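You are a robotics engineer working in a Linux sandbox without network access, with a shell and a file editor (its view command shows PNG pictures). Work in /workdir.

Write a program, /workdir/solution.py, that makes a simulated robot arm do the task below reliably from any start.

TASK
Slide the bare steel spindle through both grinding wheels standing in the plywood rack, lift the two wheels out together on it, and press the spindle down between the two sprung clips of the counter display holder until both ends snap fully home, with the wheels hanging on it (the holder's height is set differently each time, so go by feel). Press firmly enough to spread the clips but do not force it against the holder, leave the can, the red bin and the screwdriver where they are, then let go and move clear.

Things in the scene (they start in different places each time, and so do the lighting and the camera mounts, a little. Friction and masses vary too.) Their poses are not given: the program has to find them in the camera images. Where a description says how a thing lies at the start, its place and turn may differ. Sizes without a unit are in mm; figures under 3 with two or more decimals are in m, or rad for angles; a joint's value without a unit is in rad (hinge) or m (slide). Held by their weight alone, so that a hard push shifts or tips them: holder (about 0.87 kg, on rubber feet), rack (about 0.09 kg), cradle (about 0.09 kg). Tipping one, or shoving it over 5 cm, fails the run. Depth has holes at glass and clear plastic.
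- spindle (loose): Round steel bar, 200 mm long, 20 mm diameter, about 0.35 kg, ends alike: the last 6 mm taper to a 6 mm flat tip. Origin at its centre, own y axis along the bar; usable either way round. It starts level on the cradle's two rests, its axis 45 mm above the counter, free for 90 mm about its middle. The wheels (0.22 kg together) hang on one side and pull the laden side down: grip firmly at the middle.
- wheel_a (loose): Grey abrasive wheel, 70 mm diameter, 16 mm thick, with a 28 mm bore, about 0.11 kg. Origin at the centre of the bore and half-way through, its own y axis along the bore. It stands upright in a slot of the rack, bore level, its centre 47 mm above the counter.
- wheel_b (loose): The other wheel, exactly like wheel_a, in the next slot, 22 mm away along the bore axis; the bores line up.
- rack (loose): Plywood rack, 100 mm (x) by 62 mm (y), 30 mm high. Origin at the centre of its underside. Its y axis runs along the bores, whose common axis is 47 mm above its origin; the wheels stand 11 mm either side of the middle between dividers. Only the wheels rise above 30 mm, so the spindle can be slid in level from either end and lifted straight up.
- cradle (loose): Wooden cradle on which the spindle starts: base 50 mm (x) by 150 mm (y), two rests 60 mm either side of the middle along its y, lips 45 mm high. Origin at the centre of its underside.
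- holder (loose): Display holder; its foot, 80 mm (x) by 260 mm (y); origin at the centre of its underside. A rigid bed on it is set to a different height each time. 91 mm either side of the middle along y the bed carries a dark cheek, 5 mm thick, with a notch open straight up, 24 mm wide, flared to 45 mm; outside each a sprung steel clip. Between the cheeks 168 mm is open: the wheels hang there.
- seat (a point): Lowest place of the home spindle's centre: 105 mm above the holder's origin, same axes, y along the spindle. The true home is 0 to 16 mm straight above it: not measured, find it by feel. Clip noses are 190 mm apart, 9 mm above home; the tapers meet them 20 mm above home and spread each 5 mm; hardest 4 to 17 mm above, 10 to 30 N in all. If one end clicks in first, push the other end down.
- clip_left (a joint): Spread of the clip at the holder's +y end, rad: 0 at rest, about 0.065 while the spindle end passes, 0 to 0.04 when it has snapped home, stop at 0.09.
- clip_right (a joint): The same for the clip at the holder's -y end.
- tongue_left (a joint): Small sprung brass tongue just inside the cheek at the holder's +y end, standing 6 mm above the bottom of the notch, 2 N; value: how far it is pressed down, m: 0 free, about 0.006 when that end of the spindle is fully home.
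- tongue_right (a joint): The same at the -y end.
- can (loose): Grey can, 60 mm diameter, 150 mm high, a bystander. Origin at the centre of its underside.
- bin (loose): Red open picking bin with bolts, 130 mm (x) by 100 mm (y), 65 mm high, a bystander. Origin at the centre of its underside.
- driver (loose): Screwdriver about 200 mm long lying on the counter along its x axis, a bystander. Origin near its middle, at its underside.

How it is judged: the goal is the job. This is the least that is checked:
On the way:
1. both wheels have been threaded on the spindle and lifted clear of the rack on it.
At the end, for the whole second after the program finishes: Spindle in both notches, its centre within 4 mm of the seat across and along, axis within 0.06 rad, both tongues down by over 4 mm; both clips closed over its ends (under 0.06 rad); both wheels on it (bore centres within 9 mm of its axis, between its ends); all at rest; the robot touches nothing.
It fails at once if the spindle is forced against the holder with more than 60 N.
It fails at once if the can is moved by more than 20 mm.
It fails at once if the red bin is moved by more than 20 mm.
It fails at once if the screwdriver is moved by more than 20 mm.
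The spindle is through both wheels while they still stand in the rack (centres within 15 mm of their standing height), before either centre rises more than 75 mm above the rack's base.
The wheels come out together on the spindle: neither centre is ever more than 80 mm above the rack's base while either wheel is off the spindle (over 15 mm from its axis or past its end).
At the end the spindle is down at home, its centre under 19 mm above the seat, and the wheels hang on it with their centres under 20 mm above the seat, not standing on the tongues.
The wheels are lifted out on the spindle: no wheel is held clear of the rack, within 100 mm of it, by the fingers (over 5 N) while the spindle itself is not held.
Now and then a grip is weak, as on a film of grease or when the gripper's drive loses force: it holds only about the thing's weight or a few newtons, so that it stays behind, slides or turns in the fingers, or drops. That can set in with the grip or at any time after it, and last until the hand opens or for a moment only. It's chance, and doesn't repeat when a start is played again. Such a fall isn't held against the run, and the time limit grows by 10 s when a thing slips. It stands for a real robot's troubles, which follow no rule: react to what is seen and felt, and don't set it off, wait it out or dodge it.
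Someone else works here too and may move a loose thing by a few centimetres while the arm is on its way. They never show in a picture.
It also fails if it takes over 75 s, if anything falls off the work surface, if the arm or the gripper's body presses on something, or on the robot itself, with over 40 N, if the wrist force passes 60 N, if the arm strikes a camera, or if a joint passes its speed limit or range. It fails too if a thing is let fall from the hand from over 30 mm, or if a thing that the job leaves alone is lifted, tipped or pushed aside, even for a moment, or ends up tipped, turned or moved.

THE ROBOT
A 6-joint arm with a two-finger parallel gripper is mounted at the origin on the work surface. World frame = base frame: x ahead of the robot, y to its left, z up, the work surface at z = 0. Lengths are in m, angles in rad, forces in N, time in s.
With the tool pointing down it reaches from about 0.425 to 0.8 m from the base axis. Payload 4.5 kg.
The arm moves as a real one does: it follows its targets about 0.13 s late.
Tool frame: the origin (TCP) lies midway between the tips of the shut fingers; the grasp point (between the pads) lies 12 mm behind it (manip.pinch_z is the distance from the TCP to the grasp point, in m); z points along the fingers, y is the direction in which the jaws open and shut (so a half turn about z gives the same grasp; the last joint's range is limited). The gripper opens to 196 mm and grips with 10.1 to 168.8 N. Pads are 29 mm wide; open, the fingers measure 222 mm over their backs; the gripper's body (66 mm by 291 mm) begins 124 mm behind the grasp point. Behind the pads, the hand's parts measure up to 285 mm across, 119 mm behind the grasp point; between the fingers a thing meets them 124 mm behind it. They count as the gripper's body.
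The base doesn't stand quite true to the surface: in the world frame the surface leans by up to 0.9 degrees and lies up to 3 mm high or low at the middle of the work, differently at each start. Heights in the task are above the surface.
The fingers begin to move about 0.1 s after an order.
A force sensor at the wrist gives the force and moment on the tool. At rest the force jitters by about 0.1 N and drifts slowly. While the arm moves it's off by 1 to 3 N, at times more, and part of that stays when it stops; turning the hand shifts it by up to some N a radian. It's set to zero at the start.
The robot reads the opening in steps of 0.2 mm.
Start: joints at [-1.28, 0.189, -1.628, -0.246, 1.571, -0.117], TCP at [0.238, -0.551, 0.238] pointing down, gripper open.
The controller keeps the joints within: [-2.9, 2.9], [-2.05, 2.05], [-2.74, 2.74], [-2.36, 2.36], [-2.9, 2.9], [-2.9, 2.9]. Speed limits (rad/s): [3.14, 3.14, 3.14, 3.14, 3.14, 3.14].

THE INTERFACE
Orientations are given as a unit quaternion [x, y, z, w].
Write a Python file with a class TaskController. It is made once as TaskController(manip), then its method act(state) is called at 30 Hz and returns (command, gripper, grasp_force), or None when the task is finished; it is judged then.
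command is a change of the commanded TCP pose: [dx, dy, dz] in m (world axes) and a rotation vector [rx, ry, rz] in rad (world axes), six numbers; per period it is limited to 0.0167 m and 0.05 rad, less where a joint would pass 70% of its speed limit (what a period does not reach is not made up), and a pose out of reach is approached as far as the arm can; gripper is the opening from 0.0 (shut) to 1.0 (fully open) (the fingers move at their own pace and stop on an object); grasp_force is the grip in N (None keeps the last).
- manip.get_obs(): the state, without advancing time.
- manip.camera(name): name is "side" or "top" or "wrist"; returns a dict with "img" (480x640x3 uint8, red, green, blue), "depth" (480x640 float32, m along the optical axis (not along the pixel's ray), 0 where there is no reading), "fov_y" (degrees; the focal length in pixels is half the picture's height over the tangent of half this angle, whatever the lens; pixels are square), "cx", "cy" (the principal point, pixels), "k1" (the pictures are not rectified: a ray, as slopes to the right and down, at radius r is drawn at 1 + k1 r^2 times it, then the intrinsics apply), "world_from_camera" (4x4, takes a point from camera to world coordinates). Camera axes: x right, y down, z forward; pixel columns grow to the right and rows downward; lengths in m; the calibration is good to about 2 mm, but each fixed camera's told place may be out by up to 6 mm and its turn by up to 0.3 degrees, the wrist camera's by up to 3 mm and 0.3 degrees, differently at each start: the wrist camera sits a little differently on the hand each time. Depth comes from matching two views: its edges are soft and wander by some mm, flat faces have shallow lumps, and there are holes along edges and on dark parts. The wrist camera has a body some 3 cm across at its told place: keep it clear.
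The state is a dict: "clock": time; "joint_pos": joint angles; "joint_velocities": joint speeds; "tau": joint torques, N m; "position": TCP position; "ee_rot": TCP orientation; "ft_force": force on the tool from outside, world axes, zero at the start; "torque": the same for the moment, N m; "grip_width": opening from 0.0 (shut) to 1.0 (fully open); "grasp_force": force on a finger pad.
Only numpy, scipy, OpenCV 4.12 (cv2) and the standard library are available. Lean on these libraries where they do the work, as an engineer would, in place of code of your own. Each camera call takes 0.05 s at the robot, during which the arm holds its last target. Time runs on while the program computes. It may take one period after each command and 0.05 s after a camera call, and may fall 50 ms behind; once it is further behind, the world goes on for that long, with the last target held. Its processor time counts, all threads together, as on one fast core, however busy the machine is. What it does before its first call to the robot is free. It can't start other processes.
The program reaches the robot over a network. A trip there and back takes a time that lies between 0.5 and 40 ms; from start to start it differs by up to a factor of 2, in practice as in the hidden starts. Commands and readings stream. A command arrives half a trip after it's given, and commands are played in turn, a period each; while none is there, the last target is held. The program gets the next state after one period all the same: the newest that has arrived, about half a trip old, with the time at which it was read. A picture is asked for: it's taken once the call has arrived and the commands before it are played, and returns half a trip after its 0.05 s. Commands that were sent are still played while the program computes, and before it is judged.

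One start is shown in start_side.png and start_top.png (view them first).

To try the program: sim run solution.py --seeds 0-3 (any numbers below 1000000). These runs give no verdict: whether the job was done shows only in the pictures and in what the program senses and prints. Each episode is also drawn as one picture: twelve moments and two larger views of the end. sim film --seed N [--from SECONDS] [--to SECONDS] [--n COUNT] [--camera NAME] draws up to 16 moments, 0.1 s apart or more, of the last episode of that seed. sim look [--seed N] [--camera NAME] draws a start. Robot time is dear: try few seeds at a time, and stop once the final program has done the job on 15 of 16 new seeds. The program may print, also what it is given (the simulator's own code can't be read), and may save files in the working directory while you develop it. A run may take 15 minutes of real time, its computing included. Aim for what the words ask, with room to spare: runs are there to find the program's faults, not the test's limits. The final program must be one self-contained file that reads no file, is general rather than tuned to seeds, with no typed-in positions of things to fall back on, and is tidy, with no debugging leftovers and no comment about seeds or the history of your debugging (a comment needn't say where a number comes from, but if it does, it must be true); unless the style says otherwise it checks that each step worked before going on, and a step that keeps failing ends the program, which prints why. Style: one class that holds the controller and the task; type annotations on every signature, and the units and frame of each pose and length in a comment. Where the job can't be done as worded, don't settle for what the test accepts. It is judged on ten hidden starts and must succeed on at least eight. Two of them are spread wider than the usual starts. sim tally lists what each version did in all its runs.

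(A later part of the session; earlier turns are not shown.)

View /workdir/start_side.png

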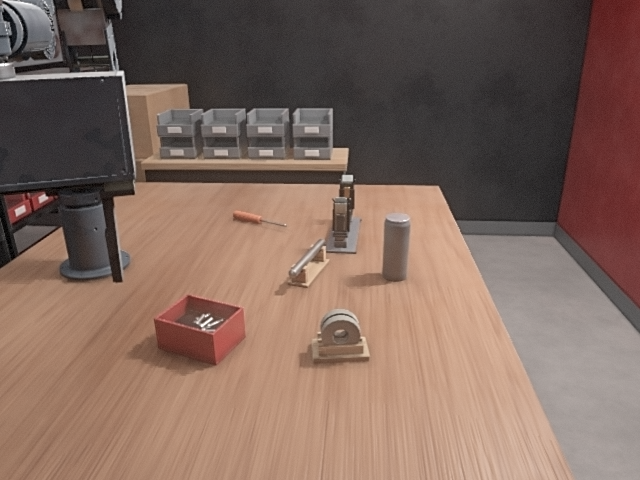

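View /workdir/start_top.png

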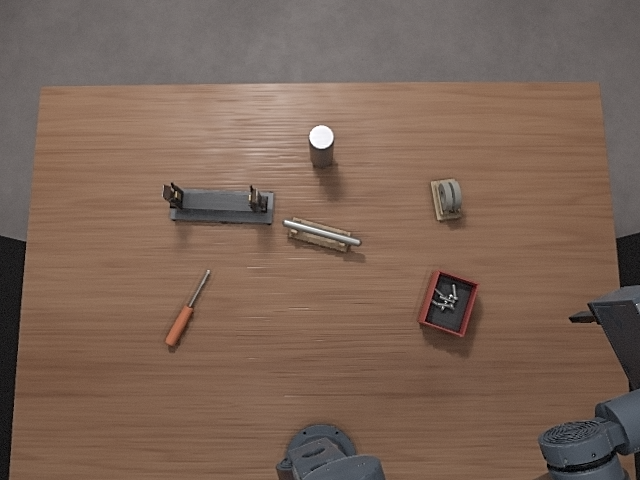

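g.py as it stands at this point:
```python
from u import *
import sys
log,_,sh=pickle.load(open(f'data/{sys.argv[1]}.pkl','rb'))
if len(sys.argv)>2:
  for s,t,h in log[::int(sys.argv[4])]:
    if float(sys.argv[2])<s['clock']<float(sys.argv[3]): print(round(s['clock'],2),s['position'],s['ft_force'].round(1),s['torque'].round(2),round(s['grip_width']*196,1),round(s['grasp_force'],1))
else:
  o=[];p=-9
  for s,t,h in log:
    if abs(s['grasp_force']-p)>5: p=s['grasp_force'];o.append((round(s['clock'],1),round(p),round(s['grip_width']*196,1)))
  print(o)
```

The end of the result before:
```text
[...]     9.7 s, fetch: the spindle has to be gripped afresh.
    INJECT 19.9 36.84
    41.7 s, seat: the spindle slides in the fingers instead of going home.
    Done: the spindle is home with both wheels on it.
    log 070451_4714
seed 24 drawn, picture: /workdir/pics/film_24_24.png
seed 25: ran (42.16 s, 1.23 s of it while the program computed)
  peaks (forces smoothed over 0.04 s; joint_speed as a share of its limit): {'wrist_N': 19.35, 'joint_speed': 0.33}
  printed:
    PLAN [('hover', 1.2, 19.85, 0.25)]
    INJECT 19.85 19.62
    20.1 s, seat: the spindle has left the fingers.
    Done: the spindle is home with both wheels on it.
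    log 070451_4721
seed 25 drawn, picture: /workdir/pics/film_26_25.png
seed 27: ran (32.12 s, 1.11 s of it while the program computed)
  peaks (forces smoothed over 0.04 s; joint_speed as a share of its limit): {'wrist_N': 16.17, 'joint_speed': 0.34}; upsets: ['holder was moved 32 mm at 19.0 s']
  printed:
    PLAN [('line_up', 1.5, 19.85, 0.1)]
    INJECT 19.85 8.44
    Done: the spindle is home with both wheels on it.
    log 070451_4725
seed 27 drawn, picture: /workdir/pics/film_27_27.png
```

```bash
cd /workdir; n(){ grep -v -e plate -e side data/$1.txt | cut -c1-150; }; python3 g.py 070451_4714; n 070451_4714 | awk '$1>36 && (!/press/ || NR%8==0)'; python3 g.py 070451_4714 5.5 9 4; python3 g.py 070451_4725; n 070451_4725 | awk '$1>17 && $1<27 && !/press/';  n 070451_4718 | awk '$1>33 && !/press/'; sim tally | tail -14
```

View /workdir/pics/film_24_24.png

```text
[(0.0, 0, 196.0), (7.2, 87, 18.9), (7.3, 130, 18.6), (8.1, 74, 18.9), (8.1, 59, 19.1), (9.3, 1, 20.0), (15.1, 87, 18.9), (15.1, 130, 18.6), (37.0, 35, 19.3), (37.0, 8, 19.8), (37.0, 2, 19.8)]
36.71 press [-0.      0.     27.6333] 28.4757 [-0.0074  0.0825  0.015 ] [0.0172 0.1208 0.0431]
36.98 press [-0.   0.  24.7] 26.5399 [-0.1647 -0.042   0.2941] [-0.0075  0.0919  0.0419]
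37.24 press [-0.      0.     21.7667] 24.4927 [-0.0992  0.0074  5.5578] [0.0236 0.0335 0.045 ]
37.51 press [-0.      0.     18.8333] 20.9376 [0.0747 0.0066 5.5906] [0.0334 0.0427 0.0428]
37.77 press [-0.   0.  15.9] 17.8427 [0.0131 0.0561 5.455 ] [0.0297 0.0472 0.0457]
38.04 press [-0.      0.     12.9667] 15.449 [-0.9776 -1.3276  8.2481] [-0.3834  0.3003  0.0321]
38.31 press [-0.      0.     10.0333] 11.9457 [ 0.0118 -1.2542  7.1507] [-0.3797  0.0562  0.0329]
38.58 press [-0.   0.   7.1] 9.0192 [-0.0258 -1.2279  7.6296] [-0.3795  0.0474  0.0244]
38.84 press [-0.     -0.0006  4.5751] 6.181 [ 0.033  -1.6303  7.7484] [-0.4469  0.0515  0.0275]
39.11 press [-0.     -0.0084  2.8492] 4.0738 [ 0.1228 -1.6157  7.8473] [-0.4844  0.0455  0.0299]
39.38 press [-0.     -0.0172  1.6585] 2.6595 [ 0.0915 -1.5939  7.8338] [-0.4718  0.0255  0.0208]
39.64 press [-0.     -0.0245  0.5919] 1.5604 [ 0.0009 -1.6482  7.7285] [-0.4615  0.0442  0.0102]
39.91 press [-0.     -0.0294 -0.4748] 0.4268 [-0.1529 -1.587   7.8002] [-0.4524  0.0528  0.0292]
40.17 press [-0.     -0.0376 -1.5415] -0.6291 [-0.0305 -1.6264  7.7128] [-0.4566  0.0467  0.0225]
40.44 press [-0.     -0.0426 -2.6081] -1.6746 [ 0.0203 -1.4846  7.6914] [-0.4454  0.0357  0.0197]
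40.71 press [-0.     -0.0448 -3.6748] -2.7734 [-0.053  -1.4905  7.5686] [-0.4669  0.0406  0.0279]
40.98 press [-0.     -0.05   -4.7415] -3.814 [-0.0099 -1.521   7.6225] [-0.4635  0.0318  0.0213]
41.24 press [-0.     -0.0572 -5.8081] -4.8959 [-0.19   -1.5216  7.6488] [-0.4598  0.0427  0.0318]
41.94 STEP fetch
43.44 spindle [ 0.5068  0.309   0.1149  1.7117 -0.0006  0.0004] 0.17 []
43.44 locate holder [ 0.5067  0.3101  0.0021  1.7169 -0.0176 -0.0066] 0.1147
43.44 home [ 0.0006 -0.0003] [0.0002 0.0003] [0.028 0.03  0.032 0.034 0.036 0.038 0.04  0.048 0.05  0.052 0.054 0.056 0.058 0.06  0.062]
5.55 [0.526  0.0704 0.0683] [-0.1  0.4 -0.1] [-0.04  0.04  0.01] 35.0 0.0
5.75 [0.5259 0.0704 0.068 ] [-0.1  0.3  0.2] [-0.03  0.04  0.01] 35.0 0.0
5.88 [0.5259 0.0704 0.0668] [0.  0.6 0.4] [-0.02  0.04  0.  ] 35.0 0.0
6.02 [0.526  0.0704 0.0633] [0.  0.3 0.4] [-0.02  0.04  0.01] 35.0 0.0
6.15 [0.526  0.0703 0.0579] [-0.2 -0.1  0.1] [-0.01  0.05 -0.01] 35.0 0.0
6.28 [0.526  0.0703 0.0515] [0.1 0.2 0. ] [-0.04  0.03 -0.01] 35.0 0.0
6.42 [0.5262 0.0704 0.0451] [-0.1  0.2 -0. ] [-0.02  0.03  0.01] 35.0 0.0
6.55 [0.5262 0.0704 0.0395] [ 0.2  0.4 -0.1] [-0.02  0.03  0.  ] 35.0 0.0
6.68 [0.5263 0.0704 0.0356] [-0.1  0.5 -0.2] [-0.01  0.02 -0.  ] 35.0 0.0
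6.82 [0.5263 0.0704 0.034 ] [ 0.   0.3 -0.2] [-0.02  0.04 -0.  ] 35.0 0.0
7.03 [0.5265 0.0705 0.0339] [-0.   0.4  0.1] [-0.02  0.03  0.  ] 35.0 0.0
7.16 [0.5265 0.0704 0.0338] [ 0.   0.2 -0.1] [-0.01  0.04  0.01] 30.2 0.0
7.29 [0.5264 0.0705 0.0338] [-0.1  0.1  0. ] [-0.06  0.07  0.  ] 18.6 130.0
7.42 [0.5264 0.0705 0.0338] [0.  0.2 0. ] [-0.06  0.05  0.  ] 18.6 130.0
7.56 [0.5264 0.0704 0.0338] [0.  0.1 0. ] [-0.05  0.06 -0.  ] 18.6 130.0
7.69 [0.5248 0.0704 0.035 ] [-0.5  0.4 -5.4] [-0.04  0.13  0.01] 18.6 130.0
7.83 [0.5253 0.0702 0.0453] [-0.2  0.6 -3.3] [-0.03  0.02 -0.  ] 18.6 130.0
7.96 [0.5263 0.0701 0.0559] [ 0.2  0.5 -1.2] [-0.04  0.03 -0.  ] 18.6 130.0
8.09 [0.5262 0.07   0.0585] [ 0.1  0.3 -3. ] [-0.03  0.05  0.01] 19.1 58.9
8.29 [0.526  0.07   0.0586] [ 0.   0.4 -3.2] [-0.04  0.03  0.01] 19.1 54.8
8.43 [0.5268 0.07   0.0583] [ 0.3  0.3 -2.1] [-0.03  0.01  0.  ] 19.1 54.8
8.56 [0.5267 0.0701 0.054 ] [-0.2  0.4 -2.9] [-0.03  0.04 -0.  ] 19.1 54.8
8.69 [0.5261 0.0701 0.0475] [ 0.1  0.8 -3. ] [-0.03  0.03 -0.  ] 19.1 54.8
8.82 [0.5258 0.0701 0.0412] [ 0.5  0.1 -2.9] [-0.03  0.03  0.  ] 19.1 54.8
8.96 [0.5256 0.0702 0.0364] [-0.   0.5 -3.6] [-0.02  0.04 -0.  ] 19.1 54.8
[(0.0, 0, 196.0), (6.0, 93, 18.9), (6.1, 130, 18.6), (8.6, 35, 19.3), (8.6, 9, 19.6), (8.6, 3, 19.8), (8.7, 48, 19.3), (8.7, 130, 18.6), (28.7, 8, 19.6), (28.8, 0, 23.4)]
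17.20 grip [ 0.001   0.0003 -0.0005  0.      0.0061  0.    ] 0.0011 2467. 0.1008
17.20 wheels [0.022 0.024 0.026 0.028 0.03  0.032 0.034 0.036 0.038 0.044 0.046 0.048 0.05  0.052 0.054 0.056 0.058]
17.20 STEP seat
20.03 grip [ 0.0007  0.0006 -0.0007  0.      0.004   0.    ] 0.0008 2445. 0.1004
20.03 wheels [0.022 0.024 0.026 0.028 0.03  0.032 0.034 0.036 0.038 0.044 0.046 0.048 0.05  0.052 0.054 0.056 0.058]
20.03 search holder 0.142
20.03 locate holder [ 0.6205  0.1904  0.0047 -1.6911  0.0142  0.0015] 0.1201
21.93 grip [ 0.0008  0.0003 -0.0009  0.      0.0014  0.    ] 0.0009 2524. 0.1005
21.93 wheels [0.022 0.024 0.026 0.028 0.03  0.032 0.034 0.036 0.038 0.044 0.046 0.048 0.05  0.052 0.054 0.056 0.058]
21.93 locate holder [ 0.6218  0.1894  0.0053 -1.6983  0.0145  0.002 ] 0.1201
21.93 shift [ 0.0007 -0.0009  0.0006]
23.18 grip [ 0.0007  0.0004 -0.0013  0.     -0.0044  0.    ] 0.0008 2540. 0.1005
23.18 wheels [0.022 0.024 0.026 0.028 0.03  0.032 0.034 0.036 0.038 0.044 0.046 0.048 0.05  0.052 0.054 0.056 0.058]
23.18 locate holder [ 0.6216  0.1893  0.0052 -1.6948  0.0146  0.0019] 0.1201
23.18 shift [ 0.0001 -0.0001 -0.0001]
33.17 grip [ 0.0004  0.     -0.0057  0.     -0.0138  0.    ] 0.0006 2393. 0.0997
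33.17 wheels [0.022 0.024 0.026 0.028 0.03  0.032 0.034 0.036 0.042 0.044 0.046 0.048 0.05  0.052 0.054 0.056 0.058]
33.17 STEP seat
36.31 grip [-0.0002  0.     -0.0047  0.     -0.003   0.    ] 0.0009 2315. 0.0991
36.31 wheels [0.022 0.024 0.026 0.028 0.03  0.032 0.034 0.036 0.044 0.046 0.048 0.05  0.052 0.054 0.056 0.058]
36.31 search holder 0.1231
36.31 locate holder [ 0.5256  0.2944 -0.0015 -1.4515 -0.0019  0.0058] 0.1121
38.50 grip [ 0.0004  0.     -0.0054  0.     -0.0105  0.    ] 0.0005 2379. 0.0997
38.50 wheels [0.022 0.024 0.026 0.028 0.03  0.032 0.034 0.036 0.044 0.046 0.048 0.05  0.052 0.054 0.056 0.058]
38.50 locate holder [ 0.5263  0.2937 -0.0011 -1.4531 -0.0016  0.0062] 0.1121
38.50 shift [ 0.0006 -0.0007  0.0003]
39.79 grip [ 0.0004 -0.     -0.0053  0.     -0.0101  0.    ] 0.0004 2395. 0.0998
39.79 wheels [0.022 0.024 0.026 0.028 0.03  0.032 0.034 0.036 0.044 0.046 0.048 0.05  0.052 0.054 0.056 0.058]
39.79 locate holder [ 0.5263  0.2936 -0.0011 -1.452  -0.0015  0.0063] 0.1121
39.79 shift [ 0.0001 -0.0001 -0.    ]
45.52 STEP fetch
47.02 spindle [ 0.5261  0.2935  0.112  -1.4566 -0.001   0.0029] 0.16 []
47.02 locate holder [ 0.526   0.2941 -0.0015 -1.4532 -0.0016  0.0061] 0.1121
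47.02 home [ 0.0003 -0.0003] [-0.0002  0.    ] [0.022 0.024 0.026 0.028 0.03  0.032 0.034 0.044 0.046 0.048 0.05  0.052 0.054]
versions 1-5: 15 runs
version 6, dbg_20.py: 1 runs, on seeds 20; peak wrist force 6 N, highest fall 107 mm, largest shift of a thing to be left alone 4 mm
version 7, dbg_23.py: 1 runs, on seeds 23; peak wrist force 16 N, highest fall 0 mm, largest shift of a thing to be left alone 0 mm
version 8, dbg_21.py: 1 runs, on seeds 21; peak wrist force 23 N, highest fall 9 mm, largest shift of a thing to be left alone 0 mm
version 9, dbg_22.py: 1 runs, on seeds 22; peak wrist force 17 N, highest fall 141 mm, largest shift of a thing to be left alone 0 mm
version 10, dbg_26.py: 1 runs, on seeds 26; peak wrist force 15 N, highest fall 64 mm, largest shift of a thing to be left alone 5 mm
version 11, dbg_20.py: 1 runs, on seeds 20; peak wrist force 6 N, highest fall 108 mm, largest shift of a thing to be left alone 4 mm
version 12, dbg_25.py: 1 runs, on seeds 25; peak wrist force 58 N, highest fall 118 mm, largest shift of a thing to be left alone 6 mm
version 13, dbg_24.py: 1 runs, on seeds 24; peak wrist force 8 N, highest fall 92 mm, largest shift of a thing to be left alone 5 mm
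version 14, dbg_27.py: 1 runs, on seeds 27; peak wrist force 16 N, highest fall 0 mm, largest shift of a thing to be left alone 0 mm
version 15, dbg_25.py: 1 runs, on seeds 25; peak wrist force 19 N, highest fall 141 mm, largest shift of a thing to be left alone 0 mm
version 16, dbg_24.py: 1 runs, on seeds 24; peak wrist force 8 N, highest fall 3 mm, largest shift of a thing to be left alone 0 mm
version 17, dbg_20.py: 1 runs, on seeds 20; peak wrist force 16 N, highest fall 81 mm, largest shift of a thing to be left alone 46 mm
The program as it stands hasn't run.
```

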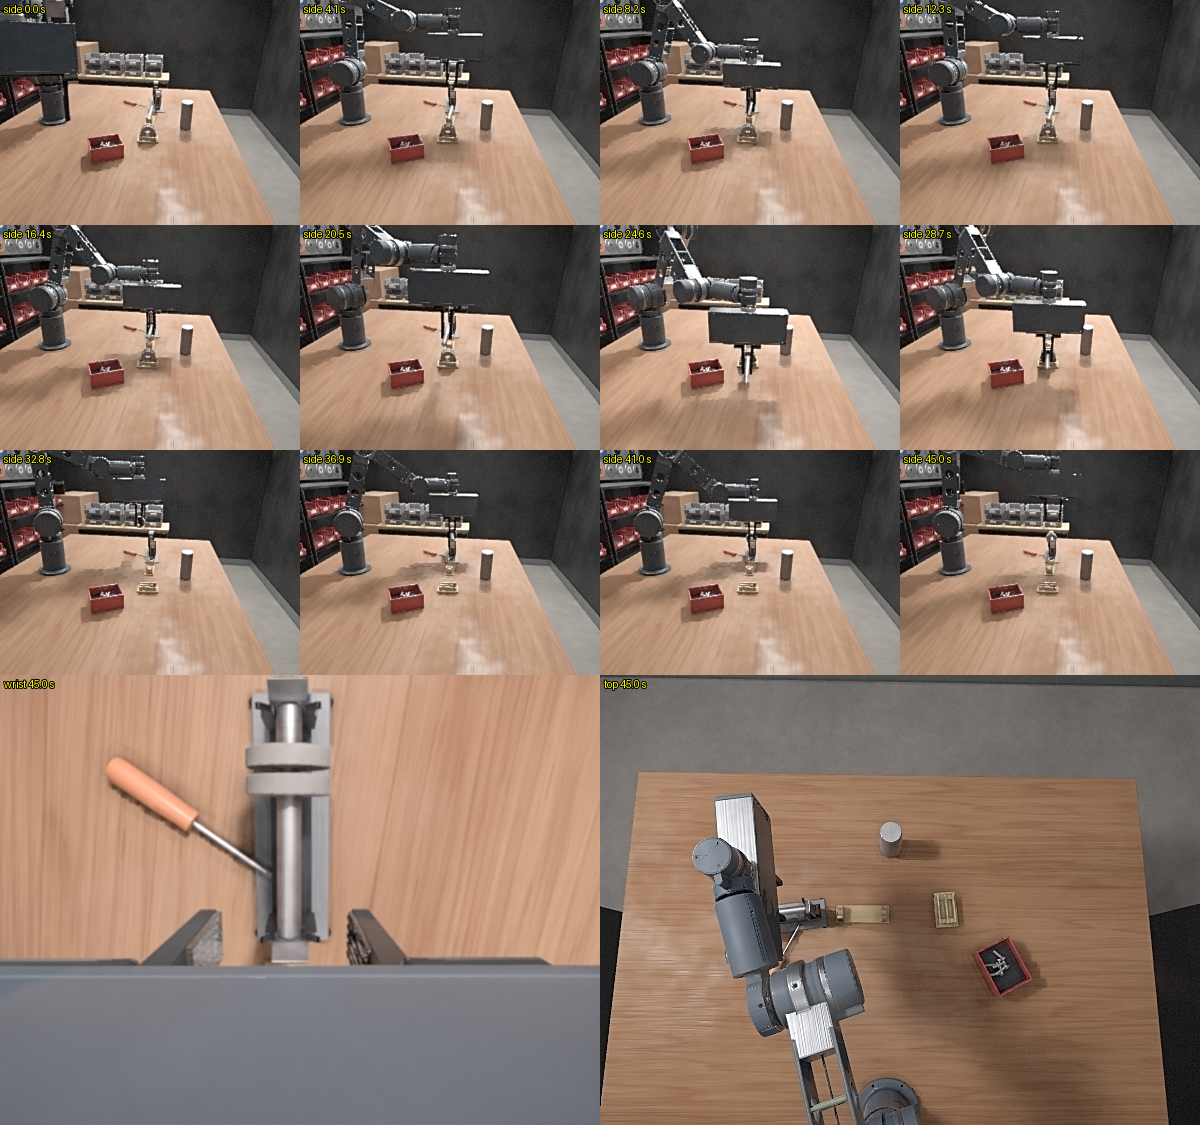

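```bash
cd /workdir; sim film --seed 20 --from 8.6 --to 19 --n 16 --camera wrist;  grep -v -e plate -e side data/070451_4718.txt | awk '$1>8 && $1<22' | cut -c1-140; cp $(ls -t pics/part*|head -1) m.png
```

View /workdir/m.png

```text
picture: /workdir/pics/part_2_20.png
9.56 STEP fetch
10.32 search spindle 0.1211 476. [ 0.564  -0.1     0.0112  0.8378  0.      0.    ]
10.32 spindle [ 0.5623 -0.0984  0.01   -2.3272  0.0044 -0.    ] 0.18 [-0.0066 -0.0034]
11.55 spindle [ 0.566  -0.0951  0.0101 -2.3398 -0.0014 -0.0012] 0.2 [-0.0021  0.0002]
11.55 grasp [0.09   0.     0.0038] False
16.10 STEP fetch
17.73 search spindle 0. 502. [ 0.58   -0.116   0.0113  0.7679  0.      0.    ]
17.73 spindle [ 0.5781 -0.114   0.0101 -2.3331 -0.0023 -0.    ] 0.19 [-0.0063 -0.0053]
17.73 grasp [0.    0.    0.004] False
20.01 spindle [ 0.5826 -0.1102  0.0102 -2.34   -0.0008 -0.0004] 0.13 [0.0012]
21.38 spindle [ 0.5819 -0.1113  0.0102 -2.3392  0.0016 -0.0005] 0.12 [-0.]
```

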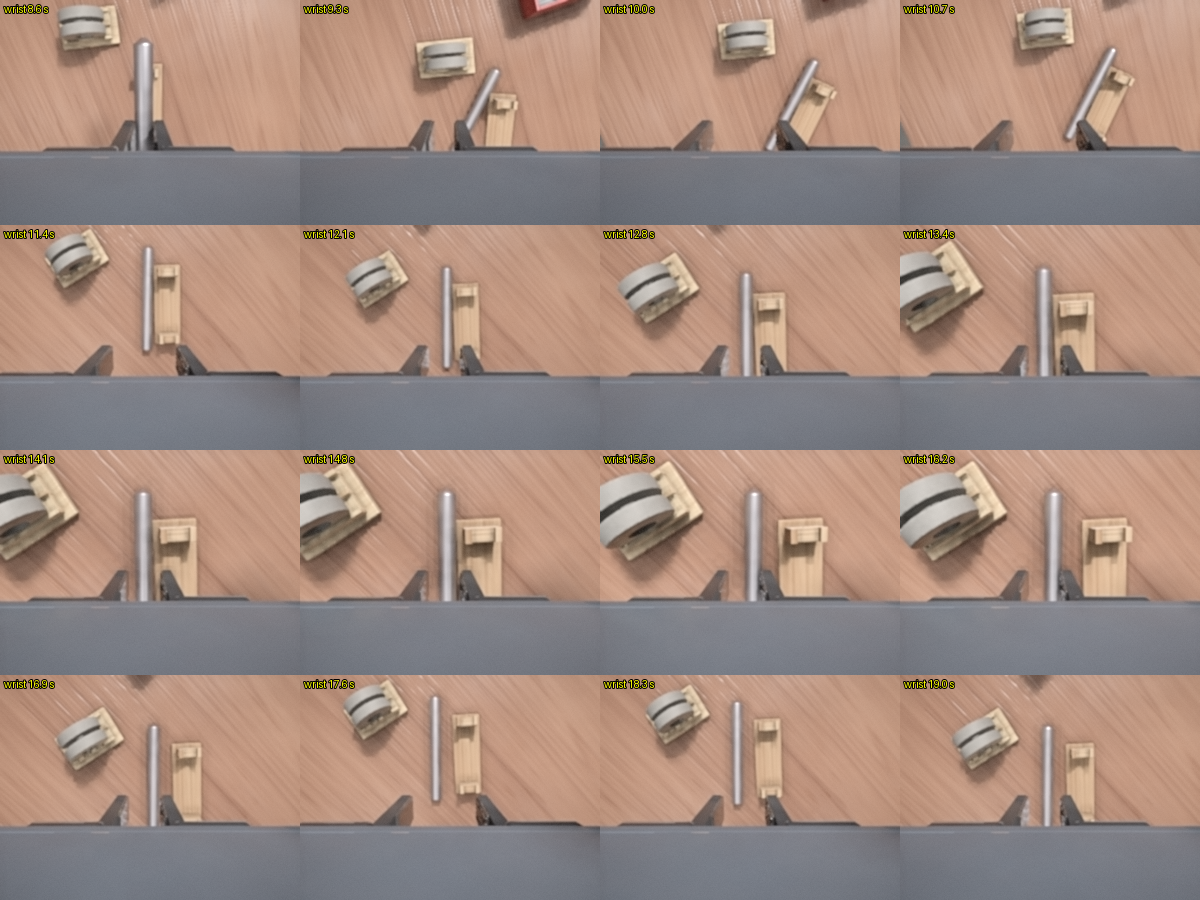

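```bash
cd /workdir; python3 - <<'E'
import glob,re,numpy as np
for th in('holder','rack'):
  A=[]
  for f in glob.glob('data/0[67]*.txt'):
    L=open(f).read().split('\n')
    for i,l in enumerate(L):
      if f'locate {th}' in l:
        m=re.findall(r'[\d.]+',L[i-1].split('True')[1].split(']')[0]);A.append([float(x) for x in m])
  A=np.array(A);print(th,len(A),np.sort(A[:,1])[:25],np.sort(A[:,2])[:10],np.sort((A[:,1]+A[:,2])/A[:,0])[:10].round(2),np.sort(A[:,0])[:10])
E
grep -h "^0.00 search" data/0[67]*.txt | awk '{print $3,$4}' | sort -k1,1 -k2,2nr | awk '!(a[$1]++>2)'; cat solution.py | sed -n 1,460p
```

```text
holder 84 [ 8.  9.  9.  9.  9.  9.  9.  9. 10. 10. 10. 10. 10. 10. 10. 10. 10. 10.
 10. 10. 11. 11. 11. 11. 11.] [46. 46. 47. 49. 50. 53. 53. 58. 58. 59.] [0.78 0.78 0.8  0.81 0.88 0.89 0.89 0.89 0.9  0.91] [65. 68. 68. 68. 69. 69. 70. 70. 71. 71.]
rack 122 [15. 18. 20. 21. 22. 23. 23. 23. 26. 26. 27. 27. 27. 28. 28. 28. 28. 28.
 28. 28. 28. 28. 28. 28. 28.] [33. 33. 34. 34. 36. 36. 36. 36. 36. 36.] [0.96 0.96 0.96 0.97 0.97 0.97 0.98 0.98 0.98 0.99] [58. 67. 67. 67. 67. 67. 67. 67. 67. 67.]
holder 0.1208
holder 0.1048
holder 0.1009
rack 0.085
rack 0.0844
rack 0.0821
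spindle 0.0676
spindle 0.0595
spindle 0.0564
"""Thread two grinding wheels on a spindle and snap it into the display holder.

Lengths are in m, angles in rad, forces in N, times in s. A pose is a 4x4 matrix.
Frames:
  world    the robot's base frame.
  counter  z = 0 on the work surface as one picture sees it, x and y close to the world's.
  hand     origin at the grasp point, x towards the wrist camera, z up along the fingers.
  spindle  origin at its centre, x along the bar, z up.
  rack, holder  origin at the centre of the underside, z up, and x (not y, as in the task's
           wording) along the spindle's place, so that all these frames line up in use.
The hand, the spindle and the fixtures are measured by the same wrist camera, so that its
mounting error drops out of the moves between them.
"""
from collections import Counter
from contextlib import suppress
from types import SimpleNamespace
from typing import Any, Generator, Optional

import cv2
import numpy as np
from scipy.ndimage import gaussian_filter1d, map_coordinates
from scipy.optimize import least_squares
from scipy.spatial.transform import Rotation

Array = np.ndarray
View = SimpleNamespace
Steps = Generator[Array, None, Any]  # yields one hand target (world pose) per period

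PERIOD = 1 / 30  # s
TRIES = 5  # failures of one step that end the program

# Robot.
FULL_OPENING = 0.196  # m between the pads
VIEW_OPENING = 0.07  # m, to see the spindle between the fingers
GRASP_OPENING = 0.035  # m, on the way to and from the spindle
SHUT_OPENING = 0.012  # m, enough for the full grip, and little travel left if the bar drops out
GRIP = 130.0  # N
PAD_HALF = 0.0145  # m, half the pads' width, hand x
FINGER_THICKNESS = 0.013  # m
BODY = (0.033, 0.146, 0.119)  # m, hand frame: the body's half sizes in x and y, its underside's z
REACH = (0.42, 0.79)  # m from the base axis
SHOULDER_OFFSET = 0.07  # m, sideways offset of the tool from the arm's plane
WRIST_RANGE = 2.8  # rad, usable turn of the last joint either way
CREEP = 0.05  # m/s, top speed wherever something may be met: a knock then stays near 40 N
TOOL_FROM_HAND = np.diag([1.0, -1.0, -1.0])

# Things; heights are above the counter.
BAR_HALF = 0.100  # m, half the spindle's length
BAR_RADIUS = 0.010  # m
BORE_HEIGHT = 0.047  # m, in the rack
WHEEL_RADIUS = 0.035  # m
WHEELS_HALF = 0.019  # m, half the span of both wheels along the bore
WHEELS_AT = 0.040  # m, middle of the threaded wheels, hand x
WHEELS_LIMIT = 0.078  # m, spindle x beyond which a wheel comes too near a tongue
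STANDOFF = 0.132  # m from the rack's middle back to the spindle's before it goes in
PLATES = {"rack": (0.031, 0.050, 0.012),  # m: half length (x), half width (y), top height
          "holder": (0.130, 0.040, 0.008)}
HOME_RANGE = (0.105, 0.121)  # m, height of the home spindle's centre
HOME_ABOVE_BED = 0.070  # m
CLIP_FORCE = 40.0  # N, most that is used to spread the clips
HOME_FORCE = 18.0  # N, resistance that counts as the bottom of the notches
TRAVEL_BARE = 0.185  # m, height of the grasp point that clears everything
TRAVEL_LADEN = 0.210  # m, the same with the wheels hanging below it

# Height map of the counter.
CELL = 0.004  # m
MAP_CORNER = np.array([0.0, -0.8])  # m, counter x and y of cell (0, 0)
MAP_SHAPE = (280, 400)  # cells
YAWS = np.radians(np.arange(0, 180, 4))  # rad, turns tried in a search


class TaskController:
    """Runs the task as a script of checked steps; a failed step raises RuntimeError."""

    def __init__(self, manip: Any) -> None:
        cv2.setNumThreads(1)
        self.manip = manip
        self.state: dict = {}
        self.target = np.eye(4)  # commanded hand pose, world
        self.park = np.eye(4)  # hand pose at the start, out of the top camera's way, world
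        self.opening = FULL_OPENING  # m, commanded
        self.rays: dict[str, Array] = {}  # per camera and pixel, camera frame, unit depth
        self.told_mount = np.eye(4)  # wrist camera pose as told, hand frame
        self.mount_shift = 0.0  # m, correction of the camera's place, hand y
        self.ground = np.eye(4)  # pose of the counter frame in the latest picture, world
        self.obstacles = np.zeros(MAP_SHAPE, np.float32)  # m, heights on the counter
        self.poses: dict[str, Array] = {}  # last seen pose of each thing, world
        self.held: Optional[Array] = None  # spindle pose in the hand frame while gripped
        self.slipped = False  # the spindle has moved in the fingers since they shut
        self.laden = False  # the wheels have been lifted on the spindle
        self.home = HOME_RANGE[1]  # m, expected height of home, holder z
        self.done = False
        self.script = self.run()

    def act(self, state: dict) -> Optional[tuple[Array, float, float]]:
        self.state = state
        target = next(self.script, None)
        if target is None:
            return None
        start = self.coords(self.target)
        span = self.coords(target) - start
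        excess = max(1.0, np.linalg.norm(span[:3]) / 0.016, np.linalg.norm(span[3:]) / 0.048)
        target = self.pose(*(start + span / excess))  # within what one period may command
        tip = np.array([0.0, 0.0, -self.manip.pinch_z, 1.0])  # TCP, hand frame
        shift = ((target - self.target) @ tip)[:3]
        turn = Rotation.from_matrix(target[:3, :3] @ self.target[:3, :3].T).as_rotvec()
        self.target = target
        return np.r_[shift, turn], self.opening / FULL_OPENING, GRIP

    # ------------------------------------------------------------------ geometry

    @staticmethod
    def pose(x: float = 0.0, y: float = 0.0, z: float = 0.0,
             yaw: float = 0.0, pitch: float = 0.0, roll: float = 0.0) -> Array:
        """Pose from a position (m) and Euler angles (rad); positive pitch dips the +x end."""
        result = np.eye(4)
        result[:3, :3] = Rotation.from_euler("ZYX", [yaw, pitch, roll]).as_matrix()
        result[:3, 3] = x, y, z
        return result

    @staticmethod
    def coords(pose: Array) -> Array:
        """The arguments of pose() that give this pose."""
        return np.r_[pose[:3, 3], Rotation.from_matrix(pose[:3, :3]).as_euler("ZYX")]

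    @staticmethod
    def inside(frame: Array, points: Array) -> Array:
        """Points (m) given beside a frame's pose, expressed in that frame."""
        return np.einsum("...i,ij->...j", points - frame[:3, 3], frame[:3, :3])

    @staticmethod
    def outside(frame: Array, points: Array) -> Array:
        """Points (m) given in a frame, expressed where the frame's pose is given."""
        return np.einsum("ij,...j->...i", frame[:3, :3], points) + frame[:3, 3]

    def apart(self, first: Array, second: Array) -> float:
        """Largest distance (m) between the ends of two spindles laid in these poses."""
        ends = np.array([[BAR_HALF, 0, 0], [-BAR_HALF, 0, 0]])
        return np.linalg.norm(self.outside(first, ends) - self.outside(second, ends), axis=1).max()

    def facing(self, pose: Array, like: Array) -> Array:
        """The pose or its half turn, whichever points more like the other pose."""
        return pose if pose[:3, 0] @ like[:3, 0] >= 0 else pose @ self.pose(yaw=np.pi)

    def wrist_turn(self, hand: Array) -> float:
        """Size (rad) of the last joint's angle at a hand pose (world)."""
        x, y, _, yaw = self.coords(hand)[:4]
        return abs(np.arctan2(y, x) - np.arcsin(SHOULDER_OFFSET / np.hypot(x, y)) - yaw)

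    def handiest(self, pose: Array) -> Array:
        """The pose (world) or its half turn, whichever the hand turns to sooner and can reach."""
        yaw = self.coords(self.target)[3]
        return min((pose, pose @ self.pose(yaw=np.pi)), key=lambda option: (
            self.wrist_turn(option) > WRIST_RANGE - 0.15, abs(self.coords(option)[3] - yaw)))

    def at_height(self, pose: Array, height: float) -> Array:
        """A level pose (world) over the given one, at a height (m) above the counter."""
        x, y, _, yaw = self.coords(np.linalg.inv(self.ground) @ pose)[:4]
        return self.ground @ self.pose(x, y, height, yaw)

    @staticmethod
    def lattice(xs: Any, ys: Any, *rest: float) -> Array:
        """Rows (x, y, *rest) for all pairs of xs and ys."""
        return np.array([(x, y, *rest) for x in xs for y in ys])

    # ---------------------------------------------------------------- perception

    def hand_pose(self) -> Array:
        """Measured hand pose, world."""
        hand = np.eye(4)
        hand[:3, :3] = Rotation.from_quat(self.state["ee_rot"]).as_matrix() @ TOOL_FROM_HAND
        hand[:3, 3] = self.state["position"] + self.manip.pinch_z * hand[:3, 2]
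        return hand

    def camera_points(self, name: str, shot: dict) -> Array:
        """The point (m, camera frame) seen by each pixel; NaN where depth is missing."""
        if name not in self.rays:
            focal = 240 / np.tan(np.radians(shot["fov_y"]) / 2)
            matrix = np.array([[focal, 0, shot["cx"]], [0, focal, shot["cy"]], [0, 0, 1]])
            pixels = np.dstack(np.meshgrid(np.arange(640.0), np.arange(480.0))).reshape(-1, 1, 2)
            slopes = cv2.undistortPoints(pixels, matrix, np.array([shot["k1"], 0, 0, 0]))
            self.rays[name] = np.dstack([slopes.reshape(480, 640, 2),
                                         np.ones((480, 640))]).astype(np.float32)
        depth = shot["depth"]
        known = (depth > 0).astype(np.float32)
        weight = cv2.blur(known, (5, 5))
        filled = np.where(weight > 0.2, cv2.blur(depth, (5, 5)) / np.maximum(weight, 0.2), np.nan)
        return self.rays[name] * np.where(depth > 0, depth, filled)[..., None]

    def calibrate(self) -> None:
        """Take the wrist camera's sideways error from the open pads, which straddle hand y = 0."""
        shot = self.manip.camera("wrist")
        self.told_mount = np.linalg.inv(self.hand_pose()) @ shot["world_from_camera"]
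        x, y, z = self.outside(self.told_mount, self.camera_points("wrist", shot)).reshape(-1, 3).T
        pads = (abs(x) < 0.008) & (z > 0) & (z < 0.03) & (abs(abs(y) - FULL_OPENING / 2) < 0.008)
        left, right = y[pads & (y > 0)], y[pads & (y < 0)]
        if min(len(left), len(right)) > 50:
            self.mount_shift = -(np.median(left) + np.median(right)) / 2

    def look(self, name: str = "wrist") -> View:
        """Take a picture. The view's points and poses are in its own counter frame."""
        shot = self.manip.camera(name)
        camera, hand = shot["world_from_camera"], self.hand_pose()
        if name == "wrist":
            hand = camera @ np.linalg.inv(self.told_mount)
            camera = hand @ self.pose(y=self.mount_shift) @ self.told_mount
        seen = self.camera_points(name, shot)

        floor = self.outside(camera, seen[::6, ::6].reshape(-1, 3))
        floor = floor[abs(floor[:, 2]) < 0.025]
        if len(floor) < 200:
            raise RuntimeError(f"the {name} camera does not see the counter")
        design = np.c_[floor[:, :2], np.ones(len(floor))]
        flat = np.ones(len(floor), bool)
        for band in (0.008, 0.005, 0.003, 0.002, 0.002):  # m
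            plane = np.linalg.lstsq(design[flat], floor[flat, 2], rcond=None)[0]
            flat = abs(design @ plane - floor[:, 2]) < band
        self.ground = self.pose(z=plane[2], pitch=-plane[0], roll=plane[1])
        to_counter = np.linalg.inv(self.ground)
        view = View(shot=shot, ground=self.ground, camera=to_counter @ camera,
                    hand=to_counter @ hand, depth=seen[..., 2])
        view.points = cv2.transform(seen, view.camera[:3])

        # Leave out the robot with its load, and the smear across steps in depth.
        x, y, z = cv2.split(cv2.transform(view.points, np.linalg.inv(view.hand)[:3]))
        robot = view.points[..., 2] > 0.17
        robot |= (abs(x) < PAD_HALF + 0.006) & (abs(y) < 0.11) & (z > -0.016)
        robot |= (abs(x) < BODY[0] + 0.015) & (abs(y) < BODY[1] + 0.01) & (z > BODY[2] - 0.035)
        if self.held is not None:
            x, y, z = cv2.split(cv2.transform(view.points, np.linalg.inv(view.hand @ self.held)[:3]))
            robot |= (abs(x) < BAR_HALF + 0.006) & (abs(y) < 0.04) & (z > -0.012)
        view.hidden = cv2.dilate(robot.astype(np.uint8), np.ones((11, 11))) > 0
        step = cv2.morphologyEx(np.nan_to_num(view.depth), cv2.MORPH_GRADIENT, np.ones((3, 3)))
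        view.solid = view.points[(step < 0.006) & (shot["depth"] > 0)]
        view.usable = ~view.hidden & (step < 0.04) & (shot["depth"] > 0)
        view.heights = self.height_map(view.points[view.usable])
        lumps = 0.006 if name == "wrist" else 0.013  # m, below which it may be the bare counter
        self.obstacles = np.where(np.isnan(view.heights), self.obstacles,
                                  view.heights * (view.heights > lumps))
        return view

    @staticmethod
    def height_map(points: Array) -> Array:
        """Greatest height (m) in each cell of points (m, counter frame); NaN where there are none."""
        cells = np.rint((points[:, :2] - MAP_CORNER) / CELL).astype(int)
        within = ((cells >= 0) & (cells < MAP_SHAPE)).all(axis=1)
        heights = np.full(np.prod(MAP_SHAPE), -1.0, np.float32)
        np.maximum.at(heights, np.ravel_multi_index(cells[within].T, MAP_SHAPE), points[within, 2])
        return np.where(heights > -0.05, heights, np.nan).reshape(MAP_SHAPE)

    @staticmethod
    def probe(heights: Array, cells: Array, offsets: Array, yaw: float) -> Array:
        """Map heights (m) at offsets (m, turned by yaw) from each cell: one row per cell."""
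        margin = 40  # cells
        padded = np.pad(heights, margin, constant_values=np.nan)
        turn = Rotation.from_euler("z", yaw).as_matrix()[:2, :2]
        strides = np.array([padded.shape[1], 1])
        steps = np.rint(offsets @ turn.T / CELL).astype(int) @ strides
        return padded.take(((cells + margin) @ strides)[:, None] + steps)

    @staticmethod
    def misfit(heights: Array, low: Any, high: Any) -> Array:
        """0 for heights (m) between low and high, up to 1 outside, and in between if unknown."""
        cost = np.clip(np.maximum(low - heights, heights - high) / 0.006, 0, 1)
        return np.where(np.isnan(cost), np.float32(0.4), cost)

    def sample(self, view: View, image: Array, points: Array) -> Array:
        """Values of a one-channel image at the pixels that show points (m, counter frame)."""
        local = self.inside(view.camera, points)
        slopes = local[..., :2] / local[..., 2:]
        scale = 240 / np.tan(np.radians(view.shot["fov_y"]) / 2)
        drawn = scale * slopes * (1 + view.shot["k1"] * (slopes ** 2).sum(-1, keepdims=True))
        where = [drawn[..., 1] + view.shot["cy"], drawn[..., 0] + view.shot["cx"]]
        return map_coordinates(image, where, output=float, order=1, cval=np.nan)

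    def colour_edges(self, view: View, points: Array, normals: Array) -> Array:
        """Offset (m) along each normal to the sharpest colour edge near each point (counter)."""
        offsets = np.linspace(-0.004, 0.004, 41)
        lines = points[:, None] + offsets[:, None] * normals[:, None]
        colours = np.array([self.sample(view, view.shot["img"][..., i], lines) for i in range(3)])
        change = gaussian_filter1d(np.nan_to_num(colours), 2, order=1, mode="nearest")
        strength = np.linalg.norm(change, axis=0) * np.exp(-0.5 * (offsets / 0.0025) ** 2)
        weight = np.maximum(strength - 0.8 * strength.max(axis=1, keepdims=True), 1e-9)
        return weight @ offsets / weight.sum(axis=1)

    def template(self, thing: str) -> Array:
        """Rows (x, y, lowest, highest), m: the heights expected around a fixture, in its frame."""
        both = np.array([-1, 1])
        if thing == "rack":
            wheels = np.outer(both, [0.009, 0.014]).ravel()
            return np.vstack([
                self.lattice(wheels, np.linspace(-0.024, 0.024, 5), 0.065, 0.09),
                self.lattice(0.028 * both, np.linspace(-0.04, 0.04, 7), 0.006, 0.04),
                self.lattice([-0.02, 0, 0.02], 0.045 * both, 0.006, 0.04),
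                self.lattice(0.040 * both, np.linspace(-0.04, 0.04, 5), -1, 0.006),
                self.lattice([-0.02, 0, 0.02], 0.059 * both, -1, 0.006)])
        uprights = np.outer(both, [0.09, 0.102]).ravel()
        return np.vstack([
            self.lattice(np.linspace(-0.07, 0.07, 5), [-0.014, 0, 0.014], 0.03, 0.056),
            self.lattice(np.linspace(-0.12, 0.12, 7), 0.033 * both, 0.005, 0.016),
            self.lattice(np.linspace(-0.12, 0.12, 7), 0.048 * both, -1, 0.003),
            self.lattice(uprights, [-0.011, 0, 0.011], 0.085, 0.155),
            self.lattice(0.138 * both, [-0.032, -0.02, 0.02, 0.032], -1, 0.003)])

    def search_fixture(self, view: View, thing: str, near: Optional[Array]) -> Array:
        """Rough pose (counter) of the rack or holder: around near (counter pose), else anywhere."""
        if near is None:
            cells = np.argwhere((view.heights > 0.028) & (view.heights < 0.09))
        else:
            cells = np.argwhere(np.ones(MAP_SHAPE))
            cells = cells[np.hypot(*(cells * CELL + MAP_CORNER - near[:2, 3]).T) < 0.08]
        rows = self.template(thing).astype(np.float32)
        costs = np.array([self.misfit(self.probe(view.heights, cells, rows[:, :2], yaw),
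                                      rows[:, 2], rows[:, 3]).mean(axis=1) for yaw in YAWS])
        self.note("search", thing, costs.min(initial=1.0))
        if costs.min(initial=1.0) > 0.38:
            raise RuntimeError(f"the {thing} is not in sight")
        turn, cell = np.unravel_index(costs.argmin(), costs.shape)
        pose = self.pose(*(cells[cell] * CELL + MAP_CORNER), yaw=YAWS[turn])
        return pose if near is None else self.facing(pose, near)

    def search_spindle(self, view: View) -> Array:
        """Rough pose (counter) of the spindle: a grey ridge, level or not, perhaps through wheels."""
        image = view.shot["img"].astype(np.float32) + 1
        warmth = np.log(image[..., 0] / image[..., 2])
        counter = np.median(warmth[view.usable & (abs(view.points[..., 2]) < 0.004)])
        grey = self.height_map(view.points[view.usable & (warmth < counter - 0.1)])
        grey = np.where(np.isnan(grey) & ~np.isnan(view.heights), np.float32(-1), grey)
        ridge = cv2.morphologyEx(np.nan_to_num(view.heights), cv2.MORPH_TOPHAT, np.ones((9, 9)))
        cells = np.argwhere((grey > 0.012) & (ridge > 0.009))
        cells = cells[np.hypot(*(cells * CELL + MAP_CORNER).T) > 0.25]
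        if not len(cells):
            raise RuntimeError("the spindle is not in sight")
        tops = grey[tuple(cells.T)][:, None]
        along = np.linspace(-0.09, 0.09, 13, dtype=np.float32)
        beyond = np.array([-0.112, -0.107, 0.107, 0.112], np.float32)
        best = (np.inf, np.eye(4))
        for yaw in YAWS:
            crest, left, right, ends = (
                self.probe(heights, cells, self.lattice(xs, [y]), yaw) - tops
                for heights, xs, y in ((grey, along, 0), (view.heights, along, 0.019),
                                       (view.heights, along, -0.019), (view.heights, beyond, 0)))
            for slope in np.linspace(-0.45, 0.45, 11, dtype=np.float32):
                line = slope * along
                bar = np.maximum(self.misfit(crest - line, -0.005, 0.004),
                                 self.misfit(np.maximum(left, right) - line, -1, -0.011))
                wheel = 0.3 + self.misfit(crest - line, 0.017, 0.033)
                costs = (np.minimum(bar, wheel).mean(axis=1) + 0.05 * abs(slope)
                         + 0.1 * self.misfit(ends - slope * beyond, -1, -0.011).mean(axis=1))
                i = costs.argmin()
                if costs[i] < best[0]:
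                    best = (costs[i], self.pose(*(cells[i] * CELL + MAP_CORNER),
                                                tops[i, 0] - BAR_RADIUS, yaw, -np.arctan(slope)))
        self.note("search spindle", best[0], len(cells), self.coords(best[1]))
        if best[0] > 0.45:
            raise RuntimeError("the spindle is not in sight")
        return best[1]

    def fit_plate(self, view: View, thing: str, pose: Array) -> Optional[Array]:
        """Refine a fixture's pose (counter) on the outline of its base: by depth, then colour."""
        half_x, half_y, top = PLATES[thing]
        sides = [self.lattice([sign * half_x], np.arange(0.005 - half_y, half_y - 0.004, 0.002),
                              top, sign, 0, 0) for sign in (-1, 1)]
        sides += [self.lattice(np.arange(0.005 - half_x, half_x - 0.004, 0.002), [sign * half_y],
                               top, 0, sign, 0) for sign in (-1, 1)]
        points, normals = np.hsplit(np.vstack(sides), 2)
        design = np.c_[normals[:, :2], np.cross(points, normals)[:, 2]]
        heights = np.where(view.hidden, np.nan, view.points[..., 2])
        offsets = np.arange(0.016, -0.016, -0.0005)  # m, from outside inwards
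        each = np.arange(len(points))
        for by_colour in (False, False, True, True):
            lines = self.outside(pose, points[:, None] + offsets[:, None] * normals[:, None])
            profile = gaussian_filter1d(self.sample(view, heights, lines), 1, truncate=2)
            rising = (profile[:, 6:-7] < top / 2) & (profile[:, 7:-6] >= top / 2)
            edge = np.where(rising, abs(offsets[6:-7]), np.inf).argmin(axis=1) + 6
            clean = (rising.any(axis=1) & (profile[each, edge - 6] < 0.35 * top)
                     & (abs(profile[each, edge + 7] - top) < 0.35 * top))
            if clean.sum() < 30:
                return None
            errors = offsets[edge[clean]] - 0.00025
            if by_colour:
                errors = self.colour_edges(view, self.outside(pose, points[clean]),
                                           normals[clean] @ pose[:3, :3].T)
            fit = least_squares(lambda p: design[clean] @ p - errors, np.zeros(3),
                                loss="soft_l1", f_scale=0.0004, x_scale=[1e-3, 1e-3, 1e-2])
            pose = pose @ self.pose(fit.x[0], fit.x[1], yaw=fit.x[2])
            agreeing = abs(design[clean][abs(fit.fun) < 0.0012, :2]).sum(axis=0)
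            self.note("plate", thing, by_colour, clean.sum(), agreeing, fit.x, np.median(abs(fit.fun)))
        return pose if agreeing.min() >= 8 and agreeing.sum() > 0.6 * clean.sum() else None

    def locate(self, view: View, thing: str) -> Array:
        """Measure the rack's or the holder's pose (world) near where it was last seen."""
        last = np.linalg.inv(view.ground) @ self.poses[thing]
        last = self.pose(*last[:2, 3], yaw=self.coords(last)[3])
        pose = self.fit_plate(view, thing, last)
        if pose is None or self.apart(pose, last) > 0.004:
            pose = self.fit_plate(view, thing, self.search_fixture(view, thing, last))
        if pose is None:
            raise RuntimeError(f"the {thing}'s outline cannot be made out")
        if thing == "holder":
            x, y, z = self.inside(pose, view.solid).T
            bed = z[(abs(x) < 0.08) & (abs(y) < 0.015) & (z > 0.03) & (z < 0.056)]
            if len(bed) > 300:
                self.home = np.clip(np.median(bed) + HOME_ABOVE_BED, *HOME_RANGE)
        self.poses[thing] = view.ground @ pose
        self.note("locate", thing, self.coords(self.poses[thing]), self.home)
        return self.poses[thing]

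    def fit_bar(self, points: Array, pose: Array) -> tuple[Array, Array]:
        """Refine the spindle's axis on points (m, same frame as the pose).

        Returns the pose and the points that lie on the bar (m, spindle frame)."""
        for reach in (0.019, 0.014, 0.0125):  # m from the axis
            local = self.inside(pose, points)
            x, y, z = local.T
            smeared = np.isin(np.rint(x / 0.002), np.add.outer(self.rim_slices(local), range(-3, 4)))
            local = local[(np.hypot(y, z) < reach) & (z > 0.002) & (abs(x) < 0.13) & ~smeared]
            x, y, z = local[abs(local[:, 0]) < 0.088].T
            if len(x) < 100:
                return pose, np.empty((0, 3))
            fit = least_squares(
                lambda p: np.hypot(y - p[0] - p[2] * x, z - p[1] + p[3] * x) - BAR_RADIUS,
                np.zeros(4), loss="soft_l1", f_scale=0.0006, x_scale=[1e-3, 1e-3, 1e-2, 1e-2])
            change = self.pose(0, *fit.x)
            pose, local = pose @ change, self.inside(change, local)
        on_bar = abs(np.hypot(local[:, 1], local[:, 2]) - BAR_RADIUS) < 0.0015
        return pose, local[on_bar & (local[:, 2] > 0.005)]

    def find_tip(self, view: View, pose: Array, end: float) -> Optional[float]:
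        """Spindle x (m) of the tip just past the bar's last point at x = end; pose: counter.

        None if something covers that end. The taper mirrors the counter, so colour is no help."""
        past = self.lattice(end + np.sign(end) * np.array([0.011, 0.014]), [0], 0.0)
        past = self.outside(pose, past)
        distance = self.inside(view.camera, past)[:, 2]
        if not np.all(self.sample(view, view.depth, past) > distance + 0.004):
            return None
        return end + np.sign(end) * (0.0028 + 0.01 * distance[0])  # the taper, and depth's smear

    def measure_spindle(self, view: View, guess: Array) -> tuple[Array, float]:
        """Refine the free spindle's pose (counter); also give the length (m) seen of it."""
        pose, bar = self.fit_bar(view.solid[view.solid[:, 2] > 0.004], guess)
        if len(bar) < 200:
            return guess, 0.0
        slices = np.floor(bar[:, 0] / 0.01)
        length = 0.01 * sum(np.ptp(bar[slices == i, 1]) > 0.007 for i in np.unique(slices))
        centres = []
        for end in np.quantile(bar[:, 0], [0.002, 0.998]):
            tip = self.find_tip(view, pose, end) if 0.06 < abs(end) < 0.125 else None
            if tip is not None:
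                centres.append(tip - np.sign(tip) * BAR_HALF)
        self.note("spindle", self.coords(pose), length, centres)
        return pose @ self.pose(x=np.mean(centres) if centres else 0.0), length

    @staticmethod
    def rim_slices(points: Array) -> Array:
        """Indices of the 2 mm slices along x in which points (m, spindle frame) show a wheel's rim."""
        x, y, z = points[(abs(points[:, 0]) < BAR_HALF + 0.01) & (abs(points[:, 1]) < 0.018)
                         & (points[:, 2] > 0.022) & (points[:, 2] < 0.043)].T
        slices = np.rint(x / 0.002)
```

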